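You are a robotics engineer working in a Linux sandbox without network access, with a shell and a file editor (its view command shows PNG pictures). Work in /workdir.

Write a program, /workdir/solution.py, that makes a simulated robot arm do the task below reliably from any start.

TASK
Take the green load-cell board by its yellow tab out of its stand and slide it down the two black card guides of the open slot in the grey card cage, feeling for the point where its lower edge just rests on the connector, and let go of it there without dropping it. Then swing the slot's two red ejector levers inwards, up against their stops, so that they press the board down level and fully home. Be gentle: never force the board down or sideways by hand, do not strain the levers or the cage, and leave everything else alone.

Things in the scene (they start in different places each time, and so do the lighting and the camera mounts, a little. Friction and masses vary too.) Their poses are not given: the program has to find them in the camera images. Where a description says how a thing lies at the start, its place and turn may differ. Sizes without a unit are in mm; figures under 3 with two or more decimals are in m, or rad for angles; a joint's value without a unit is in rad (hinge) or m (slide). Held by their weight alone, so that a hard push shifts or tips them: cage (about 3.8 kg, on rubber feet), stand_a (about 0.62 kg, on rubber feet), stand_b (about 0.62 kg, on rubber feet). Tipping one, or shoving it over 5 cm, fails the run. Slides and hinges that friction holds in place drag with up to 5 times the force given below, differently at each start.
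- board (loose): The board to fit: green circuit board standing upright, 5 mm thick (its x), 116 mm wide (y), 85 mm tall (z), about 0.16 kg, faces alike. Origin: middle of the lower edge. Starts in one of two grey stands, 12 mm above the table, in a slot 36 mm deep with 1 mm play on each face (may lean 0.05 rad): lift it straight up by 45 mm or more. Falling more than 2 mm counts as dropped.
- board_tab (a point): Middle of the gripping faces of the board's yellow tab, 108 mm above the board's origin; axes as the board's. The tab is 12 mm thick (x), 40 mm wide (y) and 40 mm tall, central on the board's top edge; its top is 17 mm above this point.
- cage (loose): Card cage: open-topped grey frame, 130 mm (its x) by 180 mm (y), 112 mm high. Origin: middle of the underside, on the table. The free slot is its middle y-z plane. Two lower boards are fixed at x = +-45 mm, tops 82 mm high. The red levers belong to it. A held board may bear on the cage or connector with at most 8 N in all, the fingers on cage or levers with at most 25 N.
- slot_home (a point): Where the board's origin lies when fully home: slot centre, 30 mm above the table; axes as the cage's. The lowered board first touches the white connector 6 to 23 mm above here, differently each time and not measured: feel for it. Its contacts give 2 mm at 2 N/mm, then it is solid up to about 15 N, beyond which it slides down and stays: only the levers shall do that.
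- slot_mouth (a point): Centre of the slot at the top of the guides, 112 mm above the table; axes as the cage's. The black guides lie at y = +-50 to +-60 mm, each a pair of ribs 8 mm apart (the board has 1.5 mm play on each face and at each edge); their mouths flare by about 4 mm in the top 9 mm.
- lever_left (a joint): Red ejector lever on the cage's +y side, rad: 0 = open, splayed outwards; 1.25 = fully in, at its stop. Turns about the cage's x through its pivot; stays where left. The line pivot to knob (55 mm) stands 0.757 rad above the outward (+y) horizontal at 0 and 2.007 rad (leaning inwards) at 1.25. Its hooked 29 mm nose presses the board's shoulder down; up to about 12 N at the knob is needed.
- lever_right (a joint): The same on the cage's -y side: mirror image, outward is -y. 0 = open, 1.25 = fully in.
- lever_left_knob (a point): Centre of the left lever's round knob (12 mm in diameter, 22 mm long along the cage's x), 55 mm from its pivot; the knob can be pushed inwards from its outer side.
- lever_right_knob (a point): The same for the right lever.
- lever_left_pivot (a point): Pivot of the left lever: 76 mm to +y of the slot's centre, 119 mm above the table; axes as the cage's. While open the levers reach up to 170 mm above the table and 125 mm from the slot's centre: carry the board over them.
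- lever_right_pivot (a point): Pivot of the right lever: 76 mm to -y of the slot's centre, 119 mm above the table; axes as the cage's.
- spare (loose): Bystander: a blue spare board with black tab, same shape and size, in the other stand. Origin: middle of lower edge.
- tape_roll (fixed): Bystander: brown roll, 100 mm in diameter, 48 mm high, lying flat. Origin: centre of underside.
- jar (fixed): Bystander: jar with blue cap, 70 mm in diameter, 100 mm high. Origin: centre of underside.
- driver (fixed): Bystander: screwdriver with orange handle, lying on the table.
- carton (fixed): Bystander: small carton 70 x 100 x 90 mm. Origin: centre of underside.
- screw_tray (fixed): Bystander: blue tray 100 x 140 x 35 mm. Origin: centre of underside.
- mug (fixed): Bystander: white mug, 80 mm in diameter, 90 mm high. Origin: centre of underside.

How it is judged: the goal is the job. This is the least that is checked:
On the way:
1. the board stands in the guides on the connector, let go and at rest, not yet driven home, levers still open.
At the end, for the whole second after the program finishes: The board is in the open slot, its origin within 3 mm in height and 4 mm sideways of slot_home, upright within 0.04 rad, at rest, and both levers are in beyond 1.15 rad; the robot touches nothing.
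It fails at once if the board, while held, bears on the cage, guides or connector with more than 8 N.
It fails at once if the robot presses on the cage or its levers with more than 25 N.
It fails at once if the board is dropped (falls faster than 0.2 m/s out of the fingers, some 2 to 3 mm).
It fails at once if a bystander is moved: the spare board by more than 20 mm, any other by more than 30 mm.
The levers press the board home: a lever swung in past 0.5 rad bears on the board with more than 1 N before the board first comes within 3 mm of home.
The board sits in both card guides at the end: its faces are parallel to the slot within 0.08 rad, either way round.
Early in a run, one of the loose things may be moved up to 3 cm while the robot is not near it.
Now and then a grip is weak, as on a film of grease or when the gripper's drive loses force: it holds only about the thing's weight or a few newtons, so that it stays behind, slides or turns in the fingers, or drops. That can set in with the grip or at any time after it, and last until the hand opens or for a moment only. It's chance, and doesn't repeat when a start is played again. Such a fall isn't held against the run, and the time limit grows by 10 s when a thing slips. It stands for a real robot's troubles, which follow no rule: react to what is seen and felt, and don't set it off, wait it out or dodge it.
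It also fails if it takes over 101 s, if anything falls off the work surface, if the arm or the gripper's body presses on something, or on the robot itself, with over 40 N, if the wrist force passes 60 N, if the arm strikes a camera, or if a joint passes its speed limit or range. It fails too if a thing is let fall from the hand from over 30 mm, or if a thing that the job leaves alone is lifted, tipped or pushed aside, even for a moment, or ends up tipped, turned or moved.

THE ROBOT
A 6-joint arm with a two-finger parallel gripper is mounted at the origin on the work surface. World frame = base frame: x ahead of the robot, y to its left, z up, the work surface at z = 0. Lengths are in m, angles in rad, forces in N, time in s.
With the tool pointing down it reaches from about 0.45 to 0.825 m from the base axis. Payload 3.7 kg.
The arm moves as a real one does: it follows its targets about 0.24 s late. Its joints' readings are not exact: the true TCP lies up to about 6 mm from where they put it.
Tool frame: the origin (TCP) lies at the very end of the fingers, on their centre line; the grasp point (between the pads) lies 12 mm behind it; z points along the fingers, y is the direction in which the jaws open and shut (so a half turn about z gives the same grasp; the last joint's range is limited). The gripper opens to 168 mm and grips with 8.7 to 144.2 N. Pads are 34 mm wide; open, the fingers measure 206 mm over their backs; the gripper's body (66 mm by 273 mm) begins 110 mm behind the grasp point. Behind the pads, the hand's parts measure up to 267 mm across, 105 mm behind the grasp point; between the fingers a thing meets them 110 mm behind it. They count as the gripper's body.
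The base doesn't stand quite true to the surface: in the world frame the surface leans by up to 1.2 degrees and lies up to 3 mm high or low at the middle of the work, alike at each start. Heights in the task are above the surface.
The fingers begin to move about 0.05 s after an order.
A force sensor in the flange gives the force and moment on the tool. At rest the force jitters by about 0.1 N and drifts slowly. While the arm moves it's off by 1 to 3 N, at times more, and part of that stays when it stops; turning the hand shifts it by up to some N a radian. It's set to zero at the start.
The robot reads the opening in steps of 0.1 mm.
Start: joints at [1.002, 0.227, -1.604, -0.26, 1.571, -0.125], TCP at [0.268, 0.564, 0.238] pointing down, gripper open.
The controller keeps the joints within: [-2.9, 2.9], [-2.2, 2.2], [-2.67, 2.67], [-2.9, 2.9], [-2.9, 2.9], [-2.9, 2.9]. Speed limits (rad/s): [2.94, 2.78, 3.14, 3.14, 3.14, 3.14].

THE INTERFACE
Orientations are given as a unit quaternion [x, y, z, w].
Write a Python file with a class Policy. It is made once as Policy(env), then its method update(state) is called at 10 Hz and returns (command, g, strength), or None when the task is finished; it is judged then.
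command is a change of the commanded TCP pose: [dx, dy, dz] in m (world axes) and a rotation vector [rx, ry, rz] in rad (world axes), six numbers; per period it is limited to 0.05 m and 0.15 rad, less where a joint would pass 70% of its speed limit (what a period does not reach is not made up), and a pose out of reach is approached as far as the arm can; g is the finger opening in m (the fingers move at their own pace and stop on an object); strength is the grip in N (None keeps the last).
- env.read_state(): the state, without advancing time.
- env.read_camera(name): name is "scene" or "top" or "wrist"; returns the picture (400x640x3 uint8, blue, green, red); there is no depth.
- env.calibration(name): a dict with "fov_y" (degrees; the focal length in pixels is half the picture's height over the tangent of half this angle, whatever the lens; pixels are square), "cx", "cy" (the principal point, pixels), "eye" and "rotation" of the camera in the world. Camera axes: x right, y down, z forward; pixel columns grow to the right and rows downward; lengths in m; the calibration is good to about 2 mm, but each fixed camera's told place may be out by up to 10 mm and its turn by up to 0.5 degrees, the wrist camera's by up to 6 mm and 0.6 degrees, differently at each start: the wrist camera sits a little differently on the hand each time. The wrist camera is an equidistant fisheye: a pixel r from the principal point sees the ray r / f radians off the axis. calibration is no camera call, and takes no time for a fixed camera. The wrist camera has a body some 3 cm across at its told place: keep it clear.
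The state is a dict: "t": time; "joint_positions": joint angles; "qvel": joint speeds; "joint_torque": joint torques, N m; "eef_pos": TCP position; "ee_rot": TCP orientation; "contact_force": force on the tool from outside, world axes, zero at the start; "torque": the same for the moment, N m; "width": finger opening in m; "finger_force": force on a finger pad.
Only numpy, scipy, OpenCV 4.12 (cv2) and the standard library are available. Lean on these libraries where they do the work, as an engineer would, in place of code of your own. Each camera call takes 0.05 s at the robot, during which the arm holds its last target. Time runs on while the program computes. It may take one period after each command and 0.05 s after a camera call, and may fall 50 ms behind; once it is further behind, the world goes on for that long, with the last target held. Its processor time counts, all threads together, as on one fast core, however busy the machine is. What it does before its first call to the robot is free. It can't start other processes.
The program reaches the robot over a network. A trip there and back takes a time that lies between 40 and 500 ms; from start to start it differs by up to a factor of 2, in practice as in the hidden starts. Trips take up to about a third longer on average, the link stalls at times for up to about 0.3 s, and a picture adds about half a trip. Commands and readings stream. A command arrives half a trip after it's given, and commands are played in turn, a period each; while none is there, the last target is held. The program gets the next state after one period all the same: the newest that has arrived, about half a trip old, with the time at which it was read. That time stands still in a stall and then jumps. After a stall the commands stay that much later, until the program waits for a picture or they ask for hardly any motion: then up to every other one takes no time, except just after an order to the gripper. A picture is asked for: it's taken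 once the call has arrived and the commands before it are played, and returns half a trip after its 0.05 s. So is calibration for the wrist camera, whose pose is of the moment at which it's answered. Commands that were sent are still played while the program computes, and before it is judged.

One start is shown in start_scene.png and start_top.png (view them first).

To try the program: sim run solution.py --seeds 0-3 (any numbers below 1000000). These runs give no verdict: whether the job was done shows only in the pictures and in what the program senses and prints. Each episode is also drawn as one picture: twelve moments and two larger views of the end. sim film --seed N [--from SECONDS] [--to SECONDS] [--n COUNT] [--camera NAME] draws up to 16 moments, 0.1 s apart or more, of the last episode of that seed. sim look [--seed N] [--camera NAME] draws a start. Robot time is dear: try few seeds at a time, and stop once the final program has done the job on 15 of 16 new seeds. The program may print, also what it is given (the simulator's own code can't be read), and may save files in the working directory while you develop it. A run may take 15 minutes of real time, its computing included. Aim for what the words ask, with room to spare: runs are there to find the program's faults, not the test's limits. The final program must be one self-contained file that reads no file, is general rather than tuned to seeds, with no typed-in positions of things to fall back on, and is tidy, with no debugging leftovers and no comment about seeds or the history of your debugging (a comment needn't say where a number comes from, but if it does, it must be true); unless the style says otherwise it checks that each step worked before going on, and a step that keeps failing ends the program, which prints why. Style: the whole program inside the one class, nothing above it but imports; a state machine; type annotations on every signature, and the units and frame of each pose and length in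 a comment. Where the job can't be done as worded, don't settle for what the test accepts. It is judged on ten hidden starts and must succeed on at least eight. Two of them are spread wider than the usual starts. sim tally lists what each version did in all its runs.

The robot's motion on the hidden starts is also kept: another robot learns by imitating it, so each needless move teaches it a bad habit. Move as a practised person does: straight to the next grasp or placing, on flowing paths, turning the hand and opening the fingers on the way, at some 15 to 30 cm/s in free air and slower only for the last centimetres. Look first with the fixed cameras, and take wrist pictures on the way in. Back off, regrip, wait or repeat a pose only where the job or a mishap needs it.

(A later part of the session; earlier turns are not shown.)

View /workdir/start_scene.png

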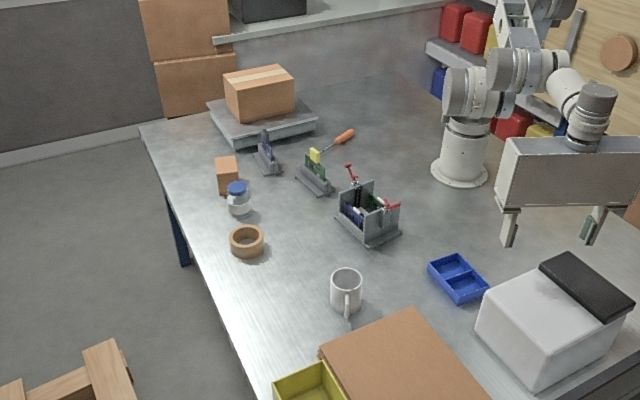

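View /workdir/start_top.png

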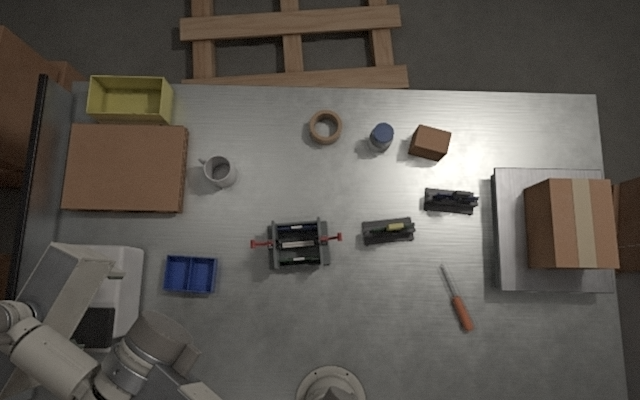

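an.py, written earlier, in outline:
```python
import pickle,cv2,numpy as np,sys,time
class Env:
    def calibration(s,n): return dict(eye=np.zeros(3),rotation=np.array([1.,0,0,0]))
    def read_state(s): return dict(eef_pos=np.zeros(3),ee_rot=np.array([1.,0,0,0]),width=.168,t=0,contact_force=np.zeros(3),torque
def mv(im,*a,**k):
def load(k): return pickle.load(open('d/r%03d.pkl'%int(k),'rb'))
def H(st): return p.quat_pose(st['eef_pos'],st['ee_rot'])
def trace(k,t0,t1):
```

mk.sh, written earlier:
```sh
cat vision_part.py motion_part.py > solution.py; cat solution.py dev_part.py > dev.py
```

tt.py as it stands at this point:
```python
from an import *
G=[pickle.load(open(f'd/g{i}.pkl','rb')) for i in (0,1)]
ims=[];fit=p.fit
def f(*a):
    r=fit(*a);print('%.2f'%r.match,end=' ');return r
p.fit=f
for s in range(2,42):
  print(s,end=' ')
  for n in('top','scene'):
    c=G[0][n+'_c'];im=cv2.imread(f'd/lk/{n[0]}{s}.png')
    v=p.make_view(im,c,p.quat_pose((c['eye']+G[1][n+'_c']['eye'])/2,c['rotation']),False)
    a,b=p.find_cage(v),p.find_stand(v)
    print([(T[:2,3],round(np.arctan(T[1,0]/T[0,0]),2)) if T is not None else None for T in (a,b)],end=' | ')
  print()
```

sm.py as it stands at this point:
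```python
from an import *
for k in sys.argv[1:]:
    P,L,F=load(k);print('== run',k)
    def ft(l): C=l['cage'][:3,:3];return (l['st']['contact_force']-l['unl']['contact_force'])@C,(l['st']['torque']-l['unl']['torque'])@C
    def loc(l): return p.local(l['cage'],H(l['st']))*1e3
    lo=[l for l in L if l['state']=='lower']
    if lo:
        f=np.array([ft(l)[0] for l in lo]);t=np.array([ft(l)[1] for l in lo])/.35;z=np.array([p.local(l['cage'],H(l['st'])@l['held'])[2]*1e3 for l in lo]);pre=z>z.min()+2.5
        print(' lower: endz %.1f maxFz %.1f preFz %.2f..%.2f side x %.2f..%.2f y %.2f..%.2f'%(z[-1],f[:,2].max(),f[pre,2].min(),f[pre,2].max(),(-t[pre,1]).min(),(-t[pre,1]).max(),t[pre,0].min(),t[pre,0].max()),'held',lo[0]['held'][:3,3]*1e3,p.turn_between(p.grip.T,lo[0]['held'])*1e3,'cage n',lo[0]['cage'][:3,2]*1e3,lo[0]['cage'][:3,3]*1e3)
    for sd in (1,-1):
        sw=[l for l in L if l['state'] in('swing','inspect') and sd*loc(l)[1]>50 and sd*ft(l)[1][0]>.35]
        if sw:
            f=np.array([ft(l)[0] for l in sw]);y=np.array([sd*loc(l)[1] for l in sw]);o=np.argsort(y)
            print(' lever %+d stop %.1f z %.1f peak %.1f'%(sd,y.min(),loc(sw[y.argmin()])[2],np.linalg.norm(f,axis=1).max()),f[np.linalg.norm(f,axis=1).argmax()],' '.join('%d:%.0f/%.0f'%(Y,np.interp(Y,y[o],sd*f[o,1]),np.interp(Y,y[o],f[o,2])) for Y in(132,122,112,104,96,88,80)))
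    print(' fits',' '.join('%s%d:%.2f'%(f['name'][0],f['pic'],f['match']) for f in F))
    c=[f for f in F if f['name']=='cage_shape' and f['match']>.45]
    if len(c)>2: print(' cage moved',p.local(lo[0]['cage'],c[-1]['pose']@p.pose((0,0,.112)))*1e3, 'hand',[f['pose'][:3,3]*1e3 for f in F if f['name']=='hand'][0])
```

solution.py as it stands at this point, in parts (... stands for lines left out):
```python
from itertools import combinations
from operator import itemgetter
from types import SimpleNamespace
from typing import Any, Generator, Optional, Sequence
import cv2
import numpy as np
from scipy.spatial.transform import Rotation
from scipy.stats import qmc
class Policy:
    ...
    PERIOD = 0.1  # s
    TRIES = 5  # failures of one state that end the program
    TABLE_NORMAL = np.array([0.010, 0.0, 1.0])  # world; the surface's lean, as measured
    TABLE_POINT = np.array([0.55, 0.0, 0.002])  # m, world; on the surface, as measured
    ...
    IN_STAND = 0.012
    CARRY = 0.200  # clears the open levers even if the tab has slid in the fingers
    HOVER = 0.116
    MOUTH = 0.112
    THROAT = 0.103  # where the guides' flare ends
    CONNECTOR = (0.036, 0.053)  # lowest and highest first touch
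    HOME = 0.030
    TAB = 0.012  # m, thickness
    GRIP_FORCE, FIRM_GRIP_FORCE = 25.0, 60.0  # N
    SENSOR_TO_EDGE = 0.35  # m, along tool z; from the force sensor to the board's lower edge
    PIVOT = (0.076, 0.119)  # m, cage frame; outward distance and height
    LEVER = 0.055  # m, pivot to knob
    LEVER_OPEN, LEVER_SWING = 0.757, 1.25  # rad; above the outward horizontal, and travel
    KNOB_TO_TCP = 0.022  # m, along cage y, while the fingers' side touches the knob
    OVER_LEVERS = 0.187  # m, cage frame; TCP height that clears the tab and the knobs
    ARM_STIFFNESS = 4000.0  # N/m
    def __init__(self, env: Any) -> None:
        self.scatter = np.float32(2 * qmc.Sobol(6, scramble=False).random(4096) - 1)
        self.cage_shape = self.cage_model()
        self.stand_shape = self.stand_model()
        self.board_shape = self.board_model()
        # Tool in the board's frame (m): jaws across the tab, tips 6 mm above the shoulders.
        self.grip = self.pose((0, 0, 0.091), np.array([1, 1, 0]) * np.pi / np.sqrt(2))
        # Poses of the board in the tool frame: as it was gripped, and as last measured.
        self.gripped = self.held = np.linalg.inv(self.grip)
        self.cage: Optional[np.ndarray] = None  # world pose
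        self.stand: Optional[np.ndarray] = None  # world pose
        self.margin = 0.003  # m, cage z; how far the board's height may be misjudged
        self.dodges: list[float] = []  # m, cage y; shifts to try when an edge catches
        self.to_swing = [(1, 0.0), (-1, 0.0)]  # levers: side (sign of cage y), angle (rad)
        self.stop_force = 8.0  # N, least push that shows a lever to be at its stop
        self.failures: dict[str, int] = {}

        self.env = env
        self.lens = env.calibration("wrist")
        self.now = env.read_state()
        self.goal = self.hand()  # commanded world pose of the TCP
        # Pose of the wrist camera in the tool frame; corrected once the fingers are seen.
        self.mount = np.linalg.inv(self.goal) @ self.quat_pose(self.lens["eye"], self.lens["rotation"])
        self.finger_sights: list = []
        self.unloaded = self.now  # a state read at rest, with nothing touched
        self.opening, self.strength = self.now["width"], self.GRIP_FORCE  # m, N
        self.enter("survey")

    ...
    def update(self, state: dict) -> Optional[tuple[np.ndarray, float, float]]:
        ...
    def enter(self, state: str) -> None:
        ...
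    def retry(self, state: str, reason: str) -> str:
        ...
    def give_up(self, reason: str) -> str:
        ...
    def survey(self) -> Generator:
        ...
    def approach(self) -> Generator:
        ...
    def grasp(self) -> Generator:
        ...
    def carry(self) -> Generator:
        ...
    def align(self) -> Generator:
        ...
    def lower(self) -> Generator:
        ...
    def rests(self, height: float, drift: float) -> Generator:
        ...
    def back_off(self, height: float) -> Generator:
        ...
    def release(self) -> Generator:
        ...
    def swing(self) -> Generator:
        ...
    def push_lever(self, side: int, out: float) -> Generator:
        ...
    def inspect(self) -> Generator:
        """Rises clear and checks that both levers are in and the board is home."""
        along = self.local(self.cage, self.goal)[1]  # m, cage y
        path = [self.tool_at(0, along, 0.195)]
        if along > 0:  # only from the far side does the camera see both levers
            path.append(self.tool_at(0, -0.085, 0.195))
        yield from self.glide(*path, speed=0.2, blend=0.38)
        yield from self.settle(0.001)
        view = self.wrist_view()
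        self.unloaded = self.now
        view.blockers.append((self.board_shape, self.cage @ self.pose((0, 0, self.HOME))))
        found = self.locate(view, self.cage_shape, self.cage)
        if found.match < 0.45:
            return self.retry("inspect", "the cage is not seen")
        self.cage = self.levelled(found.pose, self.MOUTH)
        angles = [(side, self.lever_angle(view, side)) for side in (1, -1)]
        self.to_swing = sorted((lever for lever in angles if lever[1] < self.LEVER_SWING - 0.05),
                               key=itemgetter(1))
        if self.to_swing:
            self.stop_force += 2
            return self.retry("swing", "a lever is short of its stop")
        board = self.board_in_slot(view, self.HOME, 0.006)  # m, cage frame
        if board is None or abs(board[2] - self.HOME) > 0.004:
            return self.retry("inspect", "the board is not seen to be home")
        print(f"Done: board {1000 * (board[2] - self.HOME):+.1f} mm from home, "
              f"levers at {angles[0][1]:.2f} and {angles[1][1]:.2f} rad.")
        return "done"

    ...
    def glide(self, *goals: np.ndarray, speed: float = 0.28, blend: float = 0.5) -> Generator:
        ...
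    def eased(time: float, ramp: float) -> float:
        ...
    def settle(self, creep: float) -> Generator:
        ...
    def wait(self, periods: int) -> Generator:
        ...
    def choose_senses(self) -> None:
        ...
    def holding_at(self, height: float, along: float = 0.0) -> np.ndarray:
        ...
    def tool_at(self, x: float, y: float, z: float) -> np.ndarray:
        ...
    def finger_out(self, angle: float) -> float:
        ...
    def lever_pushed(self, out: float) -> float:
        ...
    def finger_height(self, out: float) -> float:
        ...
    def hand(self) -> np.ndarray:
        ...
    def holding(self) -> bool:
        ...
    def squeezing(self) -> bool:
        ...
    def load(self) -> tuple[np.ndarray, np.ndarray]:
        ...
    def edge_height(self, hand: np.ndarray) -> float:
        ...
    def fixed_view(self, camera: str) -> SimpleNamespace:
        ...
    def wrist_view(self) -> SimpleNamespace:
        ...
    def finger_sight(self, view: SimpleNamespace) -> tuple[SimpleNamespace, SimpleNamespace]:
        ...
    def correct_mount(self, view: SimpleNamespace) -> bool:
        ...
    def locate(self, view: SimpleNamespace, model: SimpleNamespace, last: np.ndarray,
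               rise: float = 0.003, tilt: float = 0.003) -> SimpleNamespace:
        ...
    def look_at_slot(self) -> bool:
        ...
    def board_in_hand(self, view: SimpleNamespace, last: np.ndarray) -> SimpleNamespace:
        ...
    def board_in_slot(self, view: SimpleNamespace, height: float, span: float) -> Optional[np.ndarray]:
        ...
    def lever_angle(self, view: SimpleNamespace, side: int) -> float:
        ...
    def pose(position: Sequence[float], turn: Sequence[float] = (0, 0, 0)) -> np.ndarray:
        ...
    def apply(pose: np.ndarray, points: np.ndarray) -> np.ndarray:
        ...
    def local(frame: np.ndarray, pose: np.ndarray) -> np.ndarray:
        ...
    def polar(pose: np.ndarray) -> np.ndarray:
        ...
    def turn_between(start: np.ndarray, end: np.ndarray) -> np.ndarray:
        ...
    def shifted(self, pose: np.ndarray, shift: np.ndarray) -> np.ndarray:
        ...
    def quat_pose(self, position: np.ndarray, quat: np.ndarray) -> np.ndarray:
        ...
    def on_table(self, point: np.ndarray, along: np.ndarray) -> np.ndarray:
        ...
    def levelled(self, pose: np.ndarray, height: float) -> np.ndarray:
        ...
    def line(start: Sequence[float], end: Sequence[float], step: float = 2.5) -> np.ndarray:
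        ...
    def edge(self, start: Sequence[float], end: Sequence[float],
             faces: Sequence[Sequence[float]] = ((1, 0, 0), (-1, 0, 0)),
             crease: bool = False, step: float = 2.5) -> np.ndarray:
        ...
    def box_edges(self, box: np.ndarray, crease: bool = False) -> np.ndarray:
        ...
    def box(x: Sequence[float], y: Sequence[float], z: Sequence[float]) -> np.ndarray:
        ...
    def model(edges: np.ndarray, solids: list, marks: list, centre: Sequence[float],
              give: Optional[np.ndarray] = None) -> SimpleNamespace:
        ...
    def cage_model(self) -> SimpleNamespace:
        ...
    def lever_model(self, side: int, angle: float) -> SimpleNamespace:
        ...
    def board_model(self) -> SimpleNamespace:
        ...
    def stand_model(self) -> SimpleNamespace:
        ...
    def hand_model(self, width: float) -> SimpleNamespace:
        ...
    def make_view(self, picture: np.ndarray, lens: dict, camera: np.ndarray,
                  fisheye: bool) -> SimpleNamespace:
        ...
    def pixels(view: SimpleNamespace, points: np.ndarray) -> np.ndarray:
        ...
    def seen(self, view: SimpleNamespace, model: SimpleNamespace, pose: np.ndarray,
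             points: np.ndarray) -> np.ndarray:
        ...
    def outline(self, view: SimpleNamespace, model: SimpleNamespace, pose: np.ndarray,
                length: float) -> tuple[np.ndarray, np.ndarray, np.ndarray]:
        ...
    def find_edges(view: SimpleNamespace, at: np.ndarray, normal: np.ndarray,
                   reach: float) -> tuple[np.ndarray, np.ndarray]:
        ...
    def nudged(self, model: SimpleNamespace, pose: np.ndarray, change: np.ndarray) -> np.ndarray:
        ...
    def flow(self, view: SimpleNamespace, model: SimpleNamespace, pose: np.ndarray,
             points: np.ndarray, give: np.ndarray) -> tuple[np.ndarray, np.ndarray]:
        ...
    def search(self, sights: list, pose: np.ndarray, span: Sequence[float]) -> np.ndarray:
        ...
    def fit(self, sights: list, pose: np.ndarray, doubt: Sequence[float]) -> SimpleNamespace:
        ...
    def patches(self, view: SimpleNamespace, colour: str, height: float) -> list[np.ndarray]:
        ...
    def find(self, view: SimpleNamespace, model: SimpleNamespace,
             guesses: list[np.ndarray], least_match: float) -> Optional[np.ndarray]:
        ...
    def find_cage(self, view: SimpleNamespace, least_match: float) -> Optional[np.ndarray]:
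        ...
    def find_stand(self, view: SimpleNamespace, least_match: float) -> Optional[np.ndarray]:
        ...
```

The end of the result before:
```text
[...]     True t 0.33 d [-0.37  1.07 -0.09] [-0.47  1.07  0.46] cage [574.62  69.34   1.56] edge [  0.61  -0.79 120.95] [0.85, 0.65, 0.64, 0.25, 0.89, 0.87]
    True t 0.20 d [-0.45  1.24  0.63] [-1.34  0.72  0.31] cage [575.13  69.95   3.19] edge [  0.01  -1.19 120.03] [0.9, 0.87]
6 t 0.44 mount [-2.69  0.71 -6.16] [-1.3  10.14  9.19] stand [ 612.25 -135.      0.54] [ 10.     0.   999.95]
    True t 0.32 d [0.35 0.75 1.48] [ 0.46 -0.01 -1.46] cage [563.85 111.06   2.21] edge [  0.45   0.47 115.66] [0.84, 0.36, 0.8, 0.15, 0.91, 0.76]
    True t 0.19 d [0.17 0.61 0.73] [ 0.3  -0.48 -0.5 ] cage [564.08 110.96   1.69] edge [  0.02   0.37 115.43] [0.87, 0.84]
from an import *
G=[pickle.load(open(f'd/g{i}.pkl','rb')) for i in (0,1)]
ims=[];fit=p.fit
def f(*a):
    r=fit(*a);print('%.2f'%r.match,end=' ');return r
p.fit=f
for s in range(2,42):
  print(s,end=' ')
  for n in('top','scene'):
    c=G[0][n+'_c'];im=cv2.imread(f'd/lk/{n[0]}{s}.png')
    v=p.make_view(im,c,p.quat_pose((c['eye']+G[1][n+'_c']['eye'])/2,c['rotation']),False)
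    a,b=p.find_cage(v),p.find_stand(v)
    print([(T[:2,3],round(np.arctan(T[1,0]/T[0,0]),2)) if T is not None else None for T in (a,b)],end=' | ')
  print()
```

```bash
cd /workdir && export OMP_NUM_THREADS=1 OPENBLAS_NUM_THREADS=1; sed -i "s/p.find_cage(v),p.find_stand(v)/p.find_cage(v,.45),p.find_stand(v,.45)/; s/for n in('top','scene')/for n in('top',)/" tt.py; python3 tt.py | cut -c1-140 | awk '{printf "%s %s %s %s %s\n",$1,$2,$3,$4,($0~/None/)?"NONE":""}' | tr '\n' ';'; sh mk.sh; sim run dev.py --seeds 3,5-7
```

```text
2 0.98 0.58 [(array([0.52, ;3 0.93 0.66 [(array([0.57, ;4 0.81 0.74 [(array([0.52, ;5 0.97 0.77 [(array([0.54, ;6 0.96 0.57 [(array([0.61, ;7 0.92 0.63 [(array([0.57, ;8 0.92 0.75 [(array([0.53, ;9 0.93 0.68 [(array([0.62, ;10 0.89 0.62 [(array([0.62, ;11 0.87 0.68 [(array([0.64, ;12 0.95 0.79 [(array([0.48, ;13 0.93 0.71 [(array([0.55, ;14 0.95 0.61 [(array([0.44, ;15 0.82 0.83 [(array([0.49, ;16 0.85 0.62 [(array([0.53, ;17 0.91 0.71 [(array([0.57, ;18 0.86 0.76 [(array([0.5 ;19 0.84 0.69 [(array([0.54, ;20 0.76 0.62 [(array([0.47, ;21 0.86 0.57 [(array([0.6 ;22 0.94 0.61 [(array([0.59, ;23 0.84 0.68 [(array([0.5 ;24 0.85 0.72 [(array([0.42, ;25 0.74 0.72 [(array([0.46, ;26 0.96 0.85 [(array([0.58, ;27 0.89 0.75 [(array([0.47, ;28 0.77 0.71 [(array([0.58, ;29 0.86 0.67 [(array([0.48, ;30 0.89 0.65 [(array([0.51, ;31 0.97 0.65 [(array([ ;32 0.95 0.58 [(array([0.51, ;33 0.90 0.59 [(array([0.46, ;34 0.77 0.66 [(array([0.51, ;35 0.90 0.77 [(array([0.43, ;36 0.96 0.66 [(array([0.49, ;37 0.98 0.71 [(array([0.49, ;38 0.86 0.66 [(array([0.52, ;39 0.91 0.76 [(array([0.52, ;40 0.95 0.63 [(array([0.55, ;41 0.90 0.64 [(array([0.63, ;seed 3: ran (43.65 s, 0.49 s of it while the program computed)
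  peaks (forces smoothed over 0.04 s; joint_speed as a share of its limit): {'wrist_N': 14.88, 'joint_speed': 0.22}
  printed:
    In 'inspect': the board is not seen to be home; going on from 'inspect'.
    In 'inspect': the board is not seen to be home; going on from 'inspect'.
    In 'inspect': the board is not seen to be home; going on from 'inspect'.
    In 'inspect': the board is not seen to be home; going on from 'inspect'.
    Stopped in 'inspect': the board is not seen to be home, 5 times over.
    /workdir/d/r007.pkl  survey@0.1 approach@0.7 grasp@5.3 carry@6.9 align@11.7 lower@13.2 release@23.4 swing@23.9 swing@29.8 inspect@37.5 inspect@38.7 inspect@39.6 inspect@40.5 inspect@41.3 stopped@42.2
seed 5: ran (48.84 s, 0.54 s of it while the program computed)
  peaks (forces smoothed over 0.04 s; joint_speed as a share of its limit): {'wrist_N': 18.96, 'joint_speed': 0.24}
  printed:
    In 'inspect': the board is not seen to be home; going on from 'inspect'.
    In 'inspect': the board is not seen to be home; going on from 'inspect'.
    In 'inspect': the board is not seen to be home; going on from 'inspect'.
    In 'inspect': the board is not seen to be home; going on from 'inspect'.
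    Stopped in 'inspect': the board is not seen to be home, 5 times over.
    /workdir/d/r009.pkl  survey@0.1 approach@1.0 grasp@5.5 carry@7.3 align@13.0 lower@14.4 release@23.4 swing@24.0 swing@35.8 inspect@42.6 inspect@43.9 inspect@44.8 inspect@45.7 inspect@46.6 stopped@47.4
seed 6: ran (45.31 s, 0.97 s of it while the program computed)
  peaks (forces smoothed over 0.04 s; joint_speed as a share of its limit): {'wrist_N': 14.0, 'joint_speed': 0.22}
  printed:
    In 'inspect': the board is not seen to be home; going on from 'inspect'.
    In 'inspect': the board is not seen to be home; going on from 'inspect'.
    In 'inspect': the board is not seen to be home; going on from 'inspect'.
    In 'inspect': the board is not seen to be home; going on from 'inspect'.
    Stopped in 'inspect': the board is not seen to be home, 5 times over.
    /workdir/d/r008.pkl  survey@0.0 approach@0.5 grasp@5.4 carry@7.1 align@11.8 lower@13.3 release@24.3 swing@24.9 swing@32.9 inspect@39.2 inspect@40.4 inspect@41.3 inspect@42.1 inspect@43.0 stopped@43.9
seed 7: ran (49.72 s, 0.81 s of it while the program computed)
  peaks (forces smoothed over 0.04 s; joint_speed as a share of its limit): {'wrist_N': 15.64, 'joint_speed': 0.23}
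  printed:
    In 'inspect': the board is not seen to be home; going on from 'inspect'.
    In 'inspect': the board is not seen to be home; going on from 'inspect'.
    In 'inspect': the board is not seen to be home; going on from 'inspect'.
    In 'inspect': the board is not seen to be home; going on from 'inspect'.
    Stopped in 'inspect': the board is not seen to be home, 5 times over.
    /workdir/d/r010.pkl  survey@0.1 approach@0.8 grasp@5.1 carry@6.8 align@11.2 lower@12.6 release@26.1 swing@26.7 swing@33.3 inspect@43.1 inspect@44.6 inspect@45.4 inspect@46.3 inspect@47.2 stopped@48.3
seed 3 drawn, picture: /workdir/pics/film_16_3.png
seed 5 drawn, picture: /workdir/pics/film_16_5.png
seed 6 drawn, picture: /workdir/pics/film_16_6.png
seed 7 drawn, picture: /workdir/pics/film_16_7.png
4 run
```

```bash
cd /workdir && export OMP_NUM_THREADS=1 OPENBLAS_NUM_THREADS=1; sed -i 's/and sd\*ft(l)\[1\]\[0\]>.35\]/and sd*ft(l)[1][0]>.35 and loc(l)[2]<176]/' sm.py; python3 sm.py 7 8 9 10; cat > z5.py <<'E'
from an import *
ims=[]
for k in sys.argv[1:]:
    P,L,F=load(k)
    for st in ('release','inspect'):
        i=[j for j,q in enumerate(P) if q['state']==st][0];q=P[i]
        fs=[f for f in F if f['pic']==i];b=[f for f in fs if f['name']=='board_shape'][-1];c=[f['pose'] for f in fs if f['name']=='cage_shape']
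        C=c[-1] if c else q['cage']
        print(k,st,p.local(C,b['pose'])*1e3,p.turn_between(C,b['pose'])@C[:3,:3]*1e3,'%.2f'%b['match'],'kin',p.local(C,H(q['st'])@q['held'])[2]*1e3 if st=='release' else '')
        v=p.make_view(q['im'],q['c'],b['camera'],True);v.blockers=[(p.hand_model(q['st']['width']),H(q['st'])),(p.cage_shape,C)]
        if st=='inspect': ims.append(draw(p,v,[(p.board_shape,b['pose'],0)],(70,170),5,(350,125)));ims.append(draw(p,v,[(p.board_shape,C@p.pose((0,0,.03)),0)],(70,170),5,(350,125)))
sheet(ims,4)
E
python3 z5.py 7 8 9 10
```

View /workdir/d/v0.png

```text
== run 7
 lower: endz 46.0 maxFz 3.1 preFz -0.41..0.70 side x -0.05..0.04 y -0.05..0.04 held [ 0.23 -0.23 91.55] [ 0.21 -1.51 -0.05] cage n [ 10.     0.   999.95] [575.08  69.56   3.27]
 lever +1 stop 74.7 z 164.6 peak 11.6 [-2.18 10.23  4.93] 132:6/4 122:5/3 112:4/2 104:7/-4 96:8/-6 88:8/-3 80:8/0
 lever -1 stop 74.8 z 163.9 peak 15.6 [  0.29 -15.15  -3.75] 132:5/-5 122:6/-5 112:7/-4 104:7/-4 96:7/-5 88:8/-2 80:8/-3
 fits c0:0.95 s0:0.63 h2:0.82 s2:0.66 s2:0.67 c3:0.26 c3:0.86 b3:0.84 c4:0.78 b4:0.87 b5:0.83 c6:0.68 c6:0.68 h6:0.62 h6:0.69 b6:0.71 c7:0.79 h7:0.75 h7:0.94 b7:0.74 c8:0.79 h8:0.62 h8:0.88 b8:0.80 c9:0.78 h9:0.69 h9:0.75 b9:0.72 c10:0.80 h10:0.88 h10:0.94 b10:0.74
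 cage moved [  0.35   0.22 110.36] hand [-0.07 -0.15 -1.79]
== run 8
 lower: endz 44.5 maxFz 2.7 preFz -0.98..0.50 side x -0.11..0.05 y 0.00..0.14 held [ 0.56 -0.34 91.03] [-0.06 -0.03 -0.02] cage n [ 10.     0.   999.95] [648.09  38.32   1.08]
 lever +1 stop 74.7 z 164.2 peak 15.2 [-1.44 13.43  7.07] 132:5/-4 122:6/-2 112:6/-2 104:6/-2 96:11/-2 88:12/6 80:12/4
 lever -1 stop 74.7 z 166.3 peak 11.5 [-5.54 -9.12  4.18] 132:5/-0 122:6/3 112:5/2 104:4/2 96:4/-0 88:4/-5 80:5/-6
 fits c0:0.95 s0:0.60 h2:0.82 s2:0.64 s2:0.76 c3:0.36 c3:0.81 b3:0.84 c4:0.85 b4:0.69 b4:0.63 b5:0.76 c6:0.83 h6:0.81 h6:0.94 b6:0.73 c7:0.86 h7:0.81 h7:0.81 b7:0.77 c8:0.82 h8:0.75 h8:0.94 b8:0.78 c9:0.86 h9:0.75 h9:0.75 b9:0.80 c10:0.90 h10:0.81 h10:0.75 b10:0.78
 cage moved [  0.6    0.06 113.36] hand [-0.9   1.49 -4.09]
== run 9
 lower: endz 49.6 maxFz 4.3 preFz -0.01..1.27 side x -0.20..0.02 y -0.07..0.11 held [ 0.37 -0.37 91.57] [-1.28  0.43  0.94] cage n [ 10.     0.   999.95] [516.76 302.24   2.83]
 lever +1 stop 72.8 z 164.2 peak 19.2 [ 0.81 17.86  7.11] 132:7/-6 122:8/-5 112:11/-8 104:14/-1 96:14/6 88:14/6 80:13/7
 lever -1 stop 74.6 z 164.1 peak 18.9 [ -6.58 -15.19   9.19] 132:10/2 122:7/-0 112:5/-3 104:5/-5 96:5/-5 88:7/-3 80:6/-1
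 fits c0:0.99 s0:0.67 h2:0.83 s2:0.60 s2:0.71 c3:0.39 c3:0.83 b3:0.90 c4:0.84 b4:0.72 b4:0.78 b5:0.81 c6:0.92 h6:0.62 h6:0.88 b6:0.80 c7:0.90 h7:0.69 h7:0.94 b7:0.82 c8:0.91 h8:0.88 h8:0.81 b8:0.80 c9:0.92 h9:0.62 h9:1.00 b9:0.82 c10:0.89 h10:0.69 h10:0.94 b10:0.86
 cage moved [ -0.51  -2.76 111.41] hand [3.95 1.34 3.13]
== run 10
 lower: endz 36.0 maxFz 1.6 preFz -0.65..0.88 side x -0.07..0.04 y -0.04..0.07 held [ 1.04 -0.2  89.99] [-3.41  0.38  0.71] cage n [ 10.     0.   999.95] [560.85  80.86   2.9 ]
 lever +1 stop 74.6 z 164.3 peak 15.0 [-1.33 13.56  6.36] 132:6/-3 122:6/-3 112:6/-3 104:6/-3 96:6/-2 88:6/-2 80:12/-1
 lever -1 stop 74.6 z 164.4 peak 16.2 [ -4.08 -14.66   5.51] 132:10/-3 122:13/3 112:9/-3 104:9/-2 96:10/3 88:10/3 80:9/3
 fits c0:0.94 s0:0.62 h2:0.64 s2:0.67 s2:0.82 c3:0.51 c3:0.87 b3:0.80 c4:0.79 b4:0.83 b5:0.84 c6:0.79 h6:0.69 h6:0.62 b6:0.88 c7:0.86 h7:0.75 h7:0.81 b7:0.82 c8:0.80 h8:0.75 h8:0.69 b8:0.80 c9:0.79 h9:0.88 h9:0.62 b9:0.72 c10:0.79 h10:0.75 h10:0.62 b10:0.77
 cage moved [ -0.57   0.06 111.31] hand [-0.87 -1.19 -0.95]
7 release [-0.61  0.13 45.69] [-0.67  0.39 -0.78] 0.83 kin 46.6745821342763
7 inspect [ 5.72 -2.12 20.41] [  0.38 -48.19   2.4 ] 0.71 kin 
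8 release [ 1.38  0.49 45.31] [  4.27 -17.67  -4.05] 0.76 kin 45.256406938016106
8 inspect [ 0.56 -1.07 21.73] [ 0.57 -6.22 -3.63] 0.73 kin 
9 release [-1.59  0.74 56.74] [-4.16  0.14 -9.82] 0.81 kin 50.523584396138055
9 inspect [-1.96 -2.02 23.69] [ 0.68 15.65 -7.28] 0.80 kin 
10 release [-0.81 -0.29 35.24] [  2.3  -12.21   1.79] 0.84 kin 36.80207386179579
10 inspect [-0.36 -2.02 23.08] [-0.08  7.18  1.46] 0.88 kin
```

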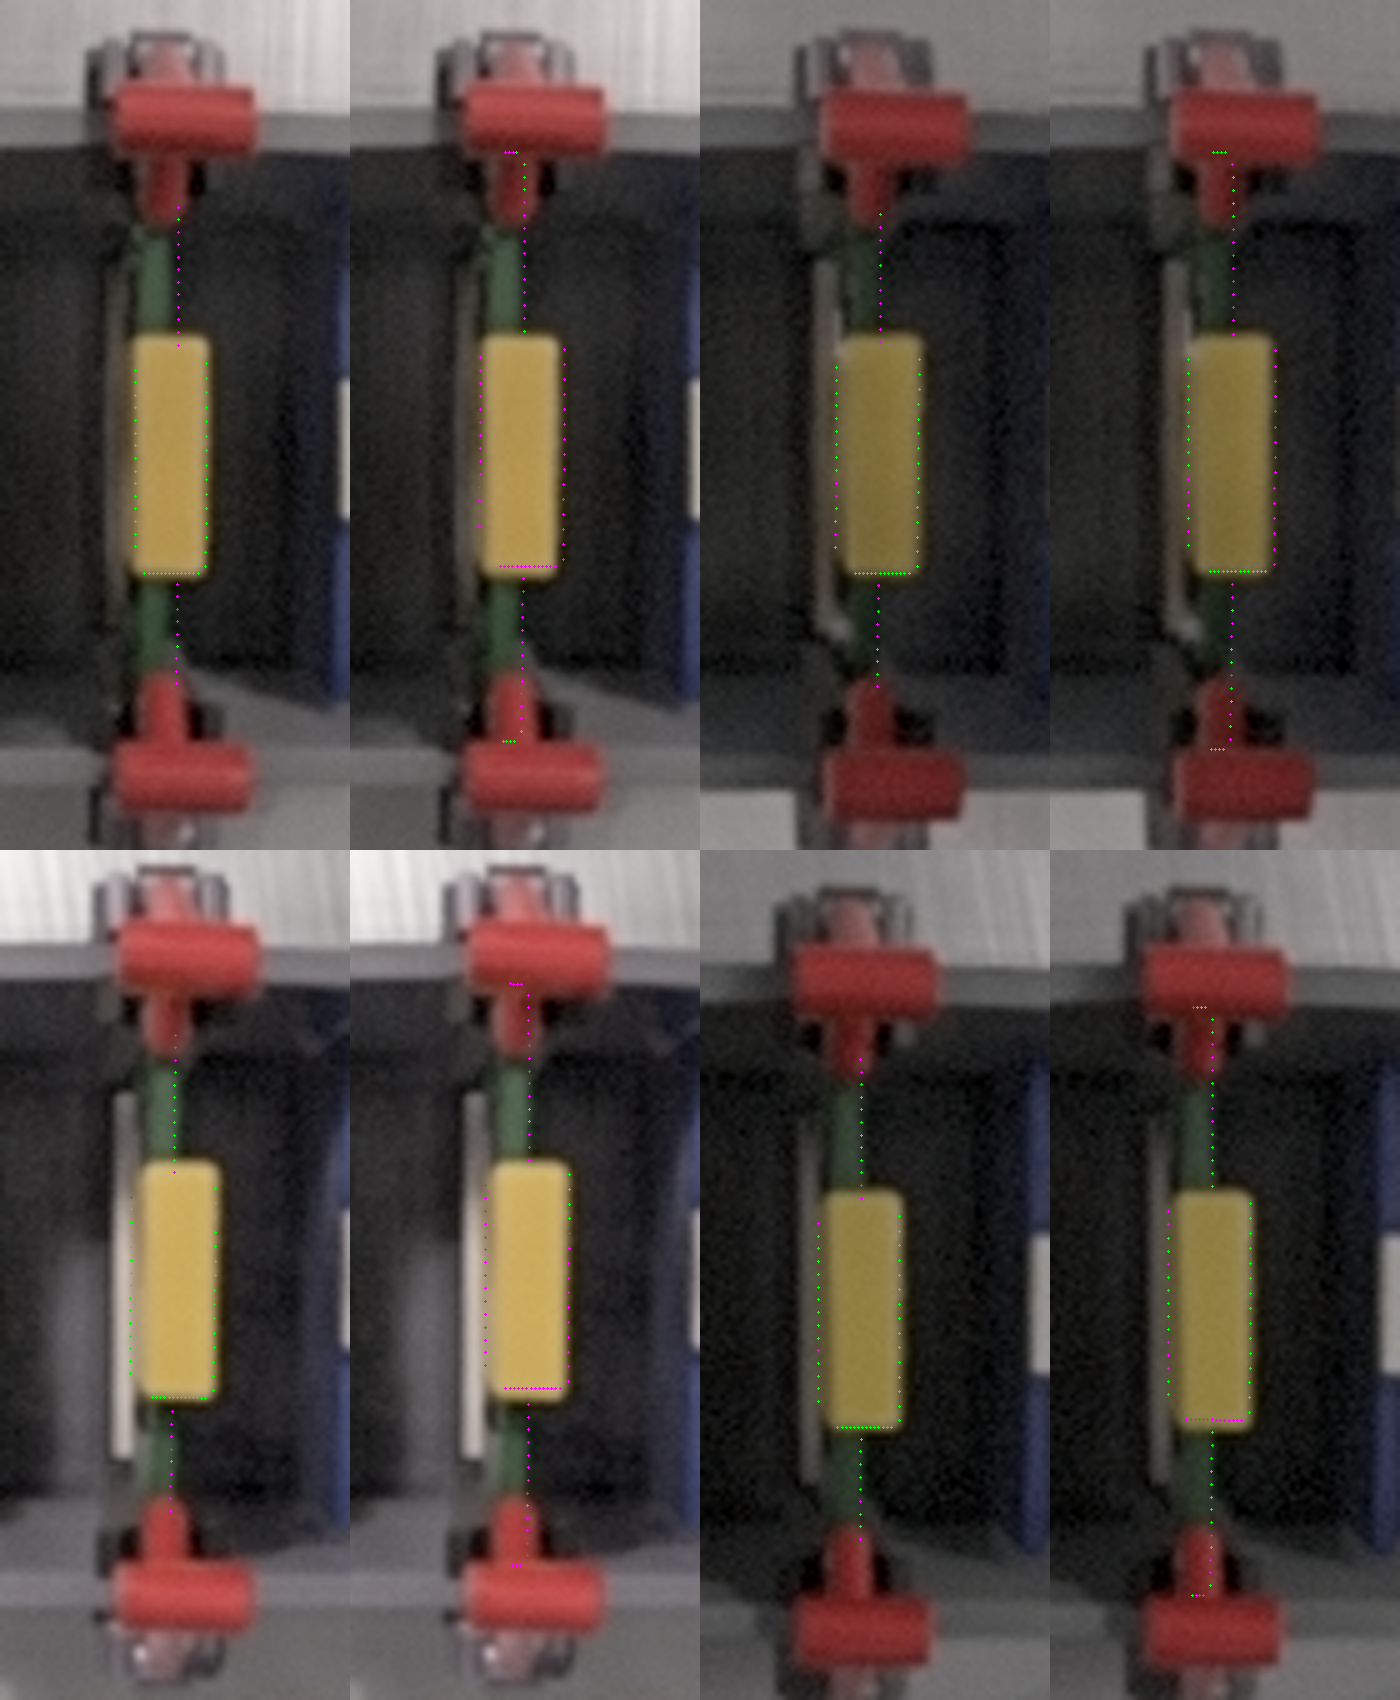

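```bash
cd /workdir && export OMP_NUM_THREADS=1 OPENBLAS_NUM_THREADS=1; f(){ python3 an.py $1 $2 $3 | awk "NR%$4==0" | sed 's/T \[.*//' | cut -c1-130; echo; }; f 9 22.3 24 1; f 10 25 26.5 1; f 9 26 41 3
```

```text
22.41 lower tcp [  0.43  -0.37 143.55] lead [-0.21 -0.38 -2.22] bz 52.0 F [0.19 0.37 0.9 ] 
22.51 lower tcp [  0.42  -0.35 143.27] lead [-0.2  -0.41 -2.24] bz 51.7 F [-0.09 -0.1   0.71] 
22.61 lower tcp [  0.43  -0.37 142.95] lead [-0.21 -0.39 -2.23] bz 51.4 F [-0.17  0.44  0.84] 
22.71 lower tcp [  0.47  -0.33 142.72] lead [-0.25 -0.42 -2.3 ] bz 51.1 F [-0.29  0.34  1.31] 
22.80 lower tcp [  0.47  -0.26 142.5 ] lead [-0.25 -0.49 -2.38] bz 50.9 F [-0.28  0.31  1.9 ] 
22.91 lower tcp [  0.51  -0.29 142.22] lead [-0.3  -0.46 -0.4 ] bz 50.7 F [-0.5   0.16  2.21] 
23.01 lower tcp [  0.5   -0.26 141.92] lead [-0.28 -0.49 -0.1 ] bz 50.4 F [-0.34  0.17  2.58] 
23.10 lower tcp [  0.5   -0.25 141.63] lead [-0.28 -0.5   0.19] bz 50.1 F [-0.5  -0.19  3.03] 
23.21 lower tcp [  0.53  -0.27 141.35] lead [-0.31 -0.49  0.48] bz 49.8 F [-0.78 -0.19  3.81] 
23.30 lower tcp [  0.49  -0.28 141.18] lead [-0.28 -0.48  0.64] bz 49.6 F [-0.75 -0.14  4.33] 
23.41 releas tcp [  0.4   -0.33 141.12] lead [-0.18 -0.42  0.71] bz 49.6 F [0.56 0.72 4.32] 
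23.51 releas tcp [  0.07  -0.51 141.04] lead [ 0.14 -0.24  0.78] bz 49.5 F [0.48 0.72 4.4 ] 
23.61 releas tcp [  0.1   -0.5  141.47] lead [ 0.12 -0.25  0.35] bz 49.9 F [0.11 0.12 2.39] 
23.96 swing tcp [  0.26  -0.43 142.09] lead [-0.06 -0.32  1.93] bz 50.5 F [0. 0. 0.] 

25.09 lower tcp [  0.45  -1.01 128.22] lead [-0.18 -0.43 -1.98] bz 38.2 F [-0.43 -0.3   0.21] 
25.18 lower tcp [  0.46  -1.02 127.94] lead [-0.18 -0.42 -2.  ] bz 38.0 F [-0.66  0.03  0.33] 
25.29 lower tcp [  0.46  -1.03 127.65] lead [-0.19 -0.42 -2.01] bz 37.7 F [-0.42  0.22  0.69] 
25.38 lower tcp [  0.43  -1.02 127.33] lead [-0.16 -0.43 -1.99] bz 37.3 F [-0.04  0.1   0.61] 
25.49 lower tcp [  0.44  -1.02 127.  ] lead [-0.17 -0.43 -1.96] bz 37.0 F [-0.22  0.15  0.84] 
25.58 lower tcp [  0.46  -1.04 126.75] lead [-0.18 -0.41 -0.4 ] bz 36.8 F [-0.54  0.01  1.33] 
25.68 lower tcp [  0.46  -1.03 126.45] lead [-0.19 -0.42 -0.1 ] bz 36.5 F [-0.21  0.05  1.37] 
25.79 lower tcp [  0.49  -1.01 126.18] lead [-0.22 -0.44  0.16] bz 36.2 F [-0.92  0.15  1.62] 
25.88 lower tcp [  0.49  -1.03 125.99] lead [-0.22 -0.42  0.36] bz 36.0 F [-0.57  0.11  1.58] 
25.99 lower tcp [  0.49  -1.02 125.98] lead [-0.22 -0.43  0.37] bz 36.0 F [-0.84  0.14  1.6 ] 
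26.07 releas tcp [  0.34  -1.04 125.89] lead [-0.07 -0.41  0.46] bz 35.9 F [-0.06  0.42  1.79] 
26.18 releas tcp [  0.03  -1.1  125.87] lead [ 0.24 -0.34  0.47] bz 35.9 F [-0.27  0.23  1.53] 
26.29 releas tcp [ -0.02  -1.09 126.12] lead [ 0.29 -0.36  0.23] bz 36.1 F [-0.7  -0.04  1.05] 

26.22 swing tcp [ -0.23 144.45 145.22] lead [  0.23 -13.47   6.29] bz 53.7 F [0.19 1.37 0.2 ] 
26.52 swing tcp [  0.02 137.12 148.22] lead [  0.01 -13.86   8.93] bz 56.7 F [ 1.57  7.19 -5.98] 
26.82 swing tcp [ -0.03 128.71 155.8 ] lead [  0.14 -11.05   4.36] bz 64.2 F [ 0.66  5.94 -5.63] 
27.12 swing tcp [ -0.02 122.82 159.55] lead [  0.22 -10.12   2.71] bz 68.0 F [ 1.92  7.43 -4.59] 
27.39 swing tcp [  0.04 117.65 162.27] lead [ 0.23 -9.56  1.43] bz 70.7 F [ 1.14  7.81 -5.42] 
27.71 swing tcp [ -0.09 112.89 164.25] lead [ 0.48 -8.42 -0.02] bz 72.7 F [ 2.54 10.44 -6.52] 
28.01 swing tcp [ -0.96 108.99 164.76] lead [ 1.42 -6.97 -0.67] bz 73.2 F [ 0.54 11.56 -7.42] 
28.32 swing tcp [ -1.   106.27 165.35] lead [ 1.49 -6.36 -1.47] bz 73.8 F [ 0.6  12.83 -5.34] 
28.61 swing tcp [ -0.94 104.54 165.71] lead [ 1.41 -6.72 -2.  ] bz 74.1 F [-0.7  13.54 -2.08] 
28.90 swing tcp [ -0.86 102.91 165.97] lead [ 1.26 -7.19 -2.42] bz 74.4 F [-1.57 13.86 -0.04] 
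29.22 swing tcp [ -0.81 101.08 166.28] lead [ 1.12 -7.47 -2.86] bz 74.7 F [-1.4  14.64  2.45] 
29.50 swing tcp [ -0.75  99.37 166.51] lead [ 0.96 -7.86 -2.96] bz 75.0 F [-2.09 14.84  4.33] 
29.82 swing tcp [ -0.72  97.31 166.81] lead [ 0.8  -7.9  -3.12] bz 75.2 F [-2.44 14.52  5.48] 
30.11 swing tcp [ -0.77  95.25 166.96] lead [ 0.74 -7.94 -3.23] bz 75.4 F [-1.76 14.97  5.88] 
30.41 swing tcp [ -0.8   93.14 167.1 ] lead [ 0.72 -7.93 -3.41] bz 75.5 F [-0.96 14.66  5.51] 
30.71 swing tcp [ -0.82  91.03 167.17] lead [ 0.71 -7.92 -3.59] bz 75.6 F [-0.17 14.61  5.65] 
31.02 swing tcp [ -0.8   88.86 167.12] lead [ 0.7  -7.85 -3.73] bz 75.6 F [ 0.22 14.21  5.5 ] 
31.32 swing tcp [ -0.78  86.79 167.01] lead [ 0.66 -7.88 -3.9 ] bz 75.5 F [-0.24 13.78  6.13] 
31.62 swing tcp [ -0.72  84.68 166.81] lead [ 0.58 -7.87 -4.07] bz 75.3 F [-0.65 13.34  5.84] 
31.92 swing tcp [ -0.72  82.6  166.53] lead [ 0.55 -7.89 -4.26] bz 75.0 F [-0.44 13.28  6.59] 
32.22 swing tcp [ -0.7   80.49 166.15] lead [ 0.52 -6.97 -4.2 ] bz 74.6 F [-0.05 13.36  7.25] 
32.52 swing tcp [ -0.67  78.74 165.8 ] lead [ 0.46 -5.82 -4.01] bz 74.2 F [-0.6  12.8   7.58] 
32.82 swing tcp [ -0.66  77.84 165.55] lead [ 0.44 -5.52 -3.93] bz 74.0 F [-0.36 12.69  7.16] 
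33.12 swing tcp [ -0.65  77.19 165.38] lead [ 0.42 -5.47 -3.93] bz 73.8 F [-0.18 12.56  7.48] 
33.41 swing tcp [ -0.64  76.62 165.23] lead [ 0.41 -5.49 -3.93] bz 73.7 F [-0.19 12.59  7.74] 
33.72 swing tcp [ -0.62  75.98 165.1 ] lead [ 0.39 -5.46 -3.98] bz 73.5 F [ 0.07 12.47  7.59] 
33.94 swing tcp [ -0.63  75.52 164.94] lead [ 0.4  -5.59 -4.  ] bz 73.4 F [ 0.11 12.49  7.82] 
34.31 swing tcp [ -0.6   74.85 164.77] lead [ 0.37 -5.53 -3.99] bz 73.2 F [-0.01 12.88  7.82] 
34.62 swing tcp [ -0.61  74.29 164.58] lead [ 0.38 -5.57 -3.99] bz 73.0 F [ 0.06 12.76  7.56] 
34.92 swing tcp [ -0.58  73.67 164.38] lead [ 0.35 -5.55 -4.02] bz 72.8 F [-0.07 12.69  7.4 ] 
35.20 swing tcp [ -0.58  73.11 164.23] lead [ 0.34 -5.58 -4.1 ] bz 72.7 F [-0.15 12.69  7.24] 
35.49 swing tcp [ -0.59  72.83 164.18] lead [ 0.33  1.   -4.17] bz 72.6 F [-0.1  15.94  7.31] 
35.81 swing tcp [ -0.65  74.63 164.22] lead [ 0.41  6.14 -2.95] bz 72.7 F [ 0.81 17.86  7.11] 
36.11 swing tcp [  0.35  76.49 161.6 ] lead [-0.3   3.92 23.45] bz 70.0 F [ 0.82  0.69 -0.64] 
36.42 swing tcp [ -0.45  80.27 166.16] lead [  5.57 -27.64  20.88] bz 74.6 F [ 0.92  0.41 -2.72] 
36.71 swing tcp [  0.92  78.51 185.88] lead [  10.99 -101.73    1.24] bz 94.3 F [-0.57  1.29  0.12] 
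37.01 swing tcp [  6.82  38.26 186.57] lead [   0.96 -139.91    0.5 ] bz 95.0 F [0.52 2.18 0.22] 
37.19 swing tcp [ 11.37  -6.32 187.63] lead [ -10.68 -136.5    -0.63] bz 96.1 F [0.03 0.89 0.88] 
37.60 swing tcp [   8.13 -106.52  189.11] lead [ -8.13 -39.46 -32.79] bz 97.5 F [-0.36 -0.38 -0.06] 
37.92 swing tcp [   2.13 -139.04  186.58] lead [ -2.13  -5.94 -42.41] bz 95.0 F [-0.19  0.42  0.92] 
38.22 swing tcp [   0.08 -144.62  158.  ] lead [ -0.08   7.64 -12.67] bz 66.4 F [ 0.16 -0.57 -1.26] 
38.51 swing tcp [   0.58 -144.36  146.17] lead [-0.58 16.38  8.03] bz 54.6 F [ 0.72 -0.2  -0.01] 
38.82 swing tcp [   0.12 -137.26  146.73] lead [-0.12 17.46 12.73] bz 55.2 F [ 0.45 -6.03 -3.33] 
39.09 swing tcp [   0.51 -130.26  153.09] lead [-0.63 14.04  7.96] bz 61.5 F [ -3.24 -10.28   2.62] 
39.42 swing tcp [   0.41 -121.34  159.42] lead [-0.71  9.74  4.06] bz 67.8 F [-2.68 -6.72 -0.33] 
39.72 swing tcp [   0.36 -117.23  161.58] lead [-0.79 11.88  4.07] bz 70.0 F [-2.45 -6.27  0.24] 
40.01 swing tcp [   0.1  -112.57  163.69] lead [-0.6  14.86  3.35] bz 72.1 F [-0.72 -4.76 -3.04] 
40.31 swing tcp [  -0.14 -105.39  165.97] lead [-0.27 15.58  1.16] bz 74.4 F [ 1.86 -5.07 -5.41] 
40.61 swing tcp [ -0.27 -97.79 167.28] lead [-0.05 15.53 -1.08] bz 75.7 F [ 1.76 -5.08 -5.36] 
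40.90 swing tcp [ -0.24 -90.29 167.4 ] lead [-0.05 12.88 -2.49] bz 75.8 F [-0.11 -5.79 -3.46]
```

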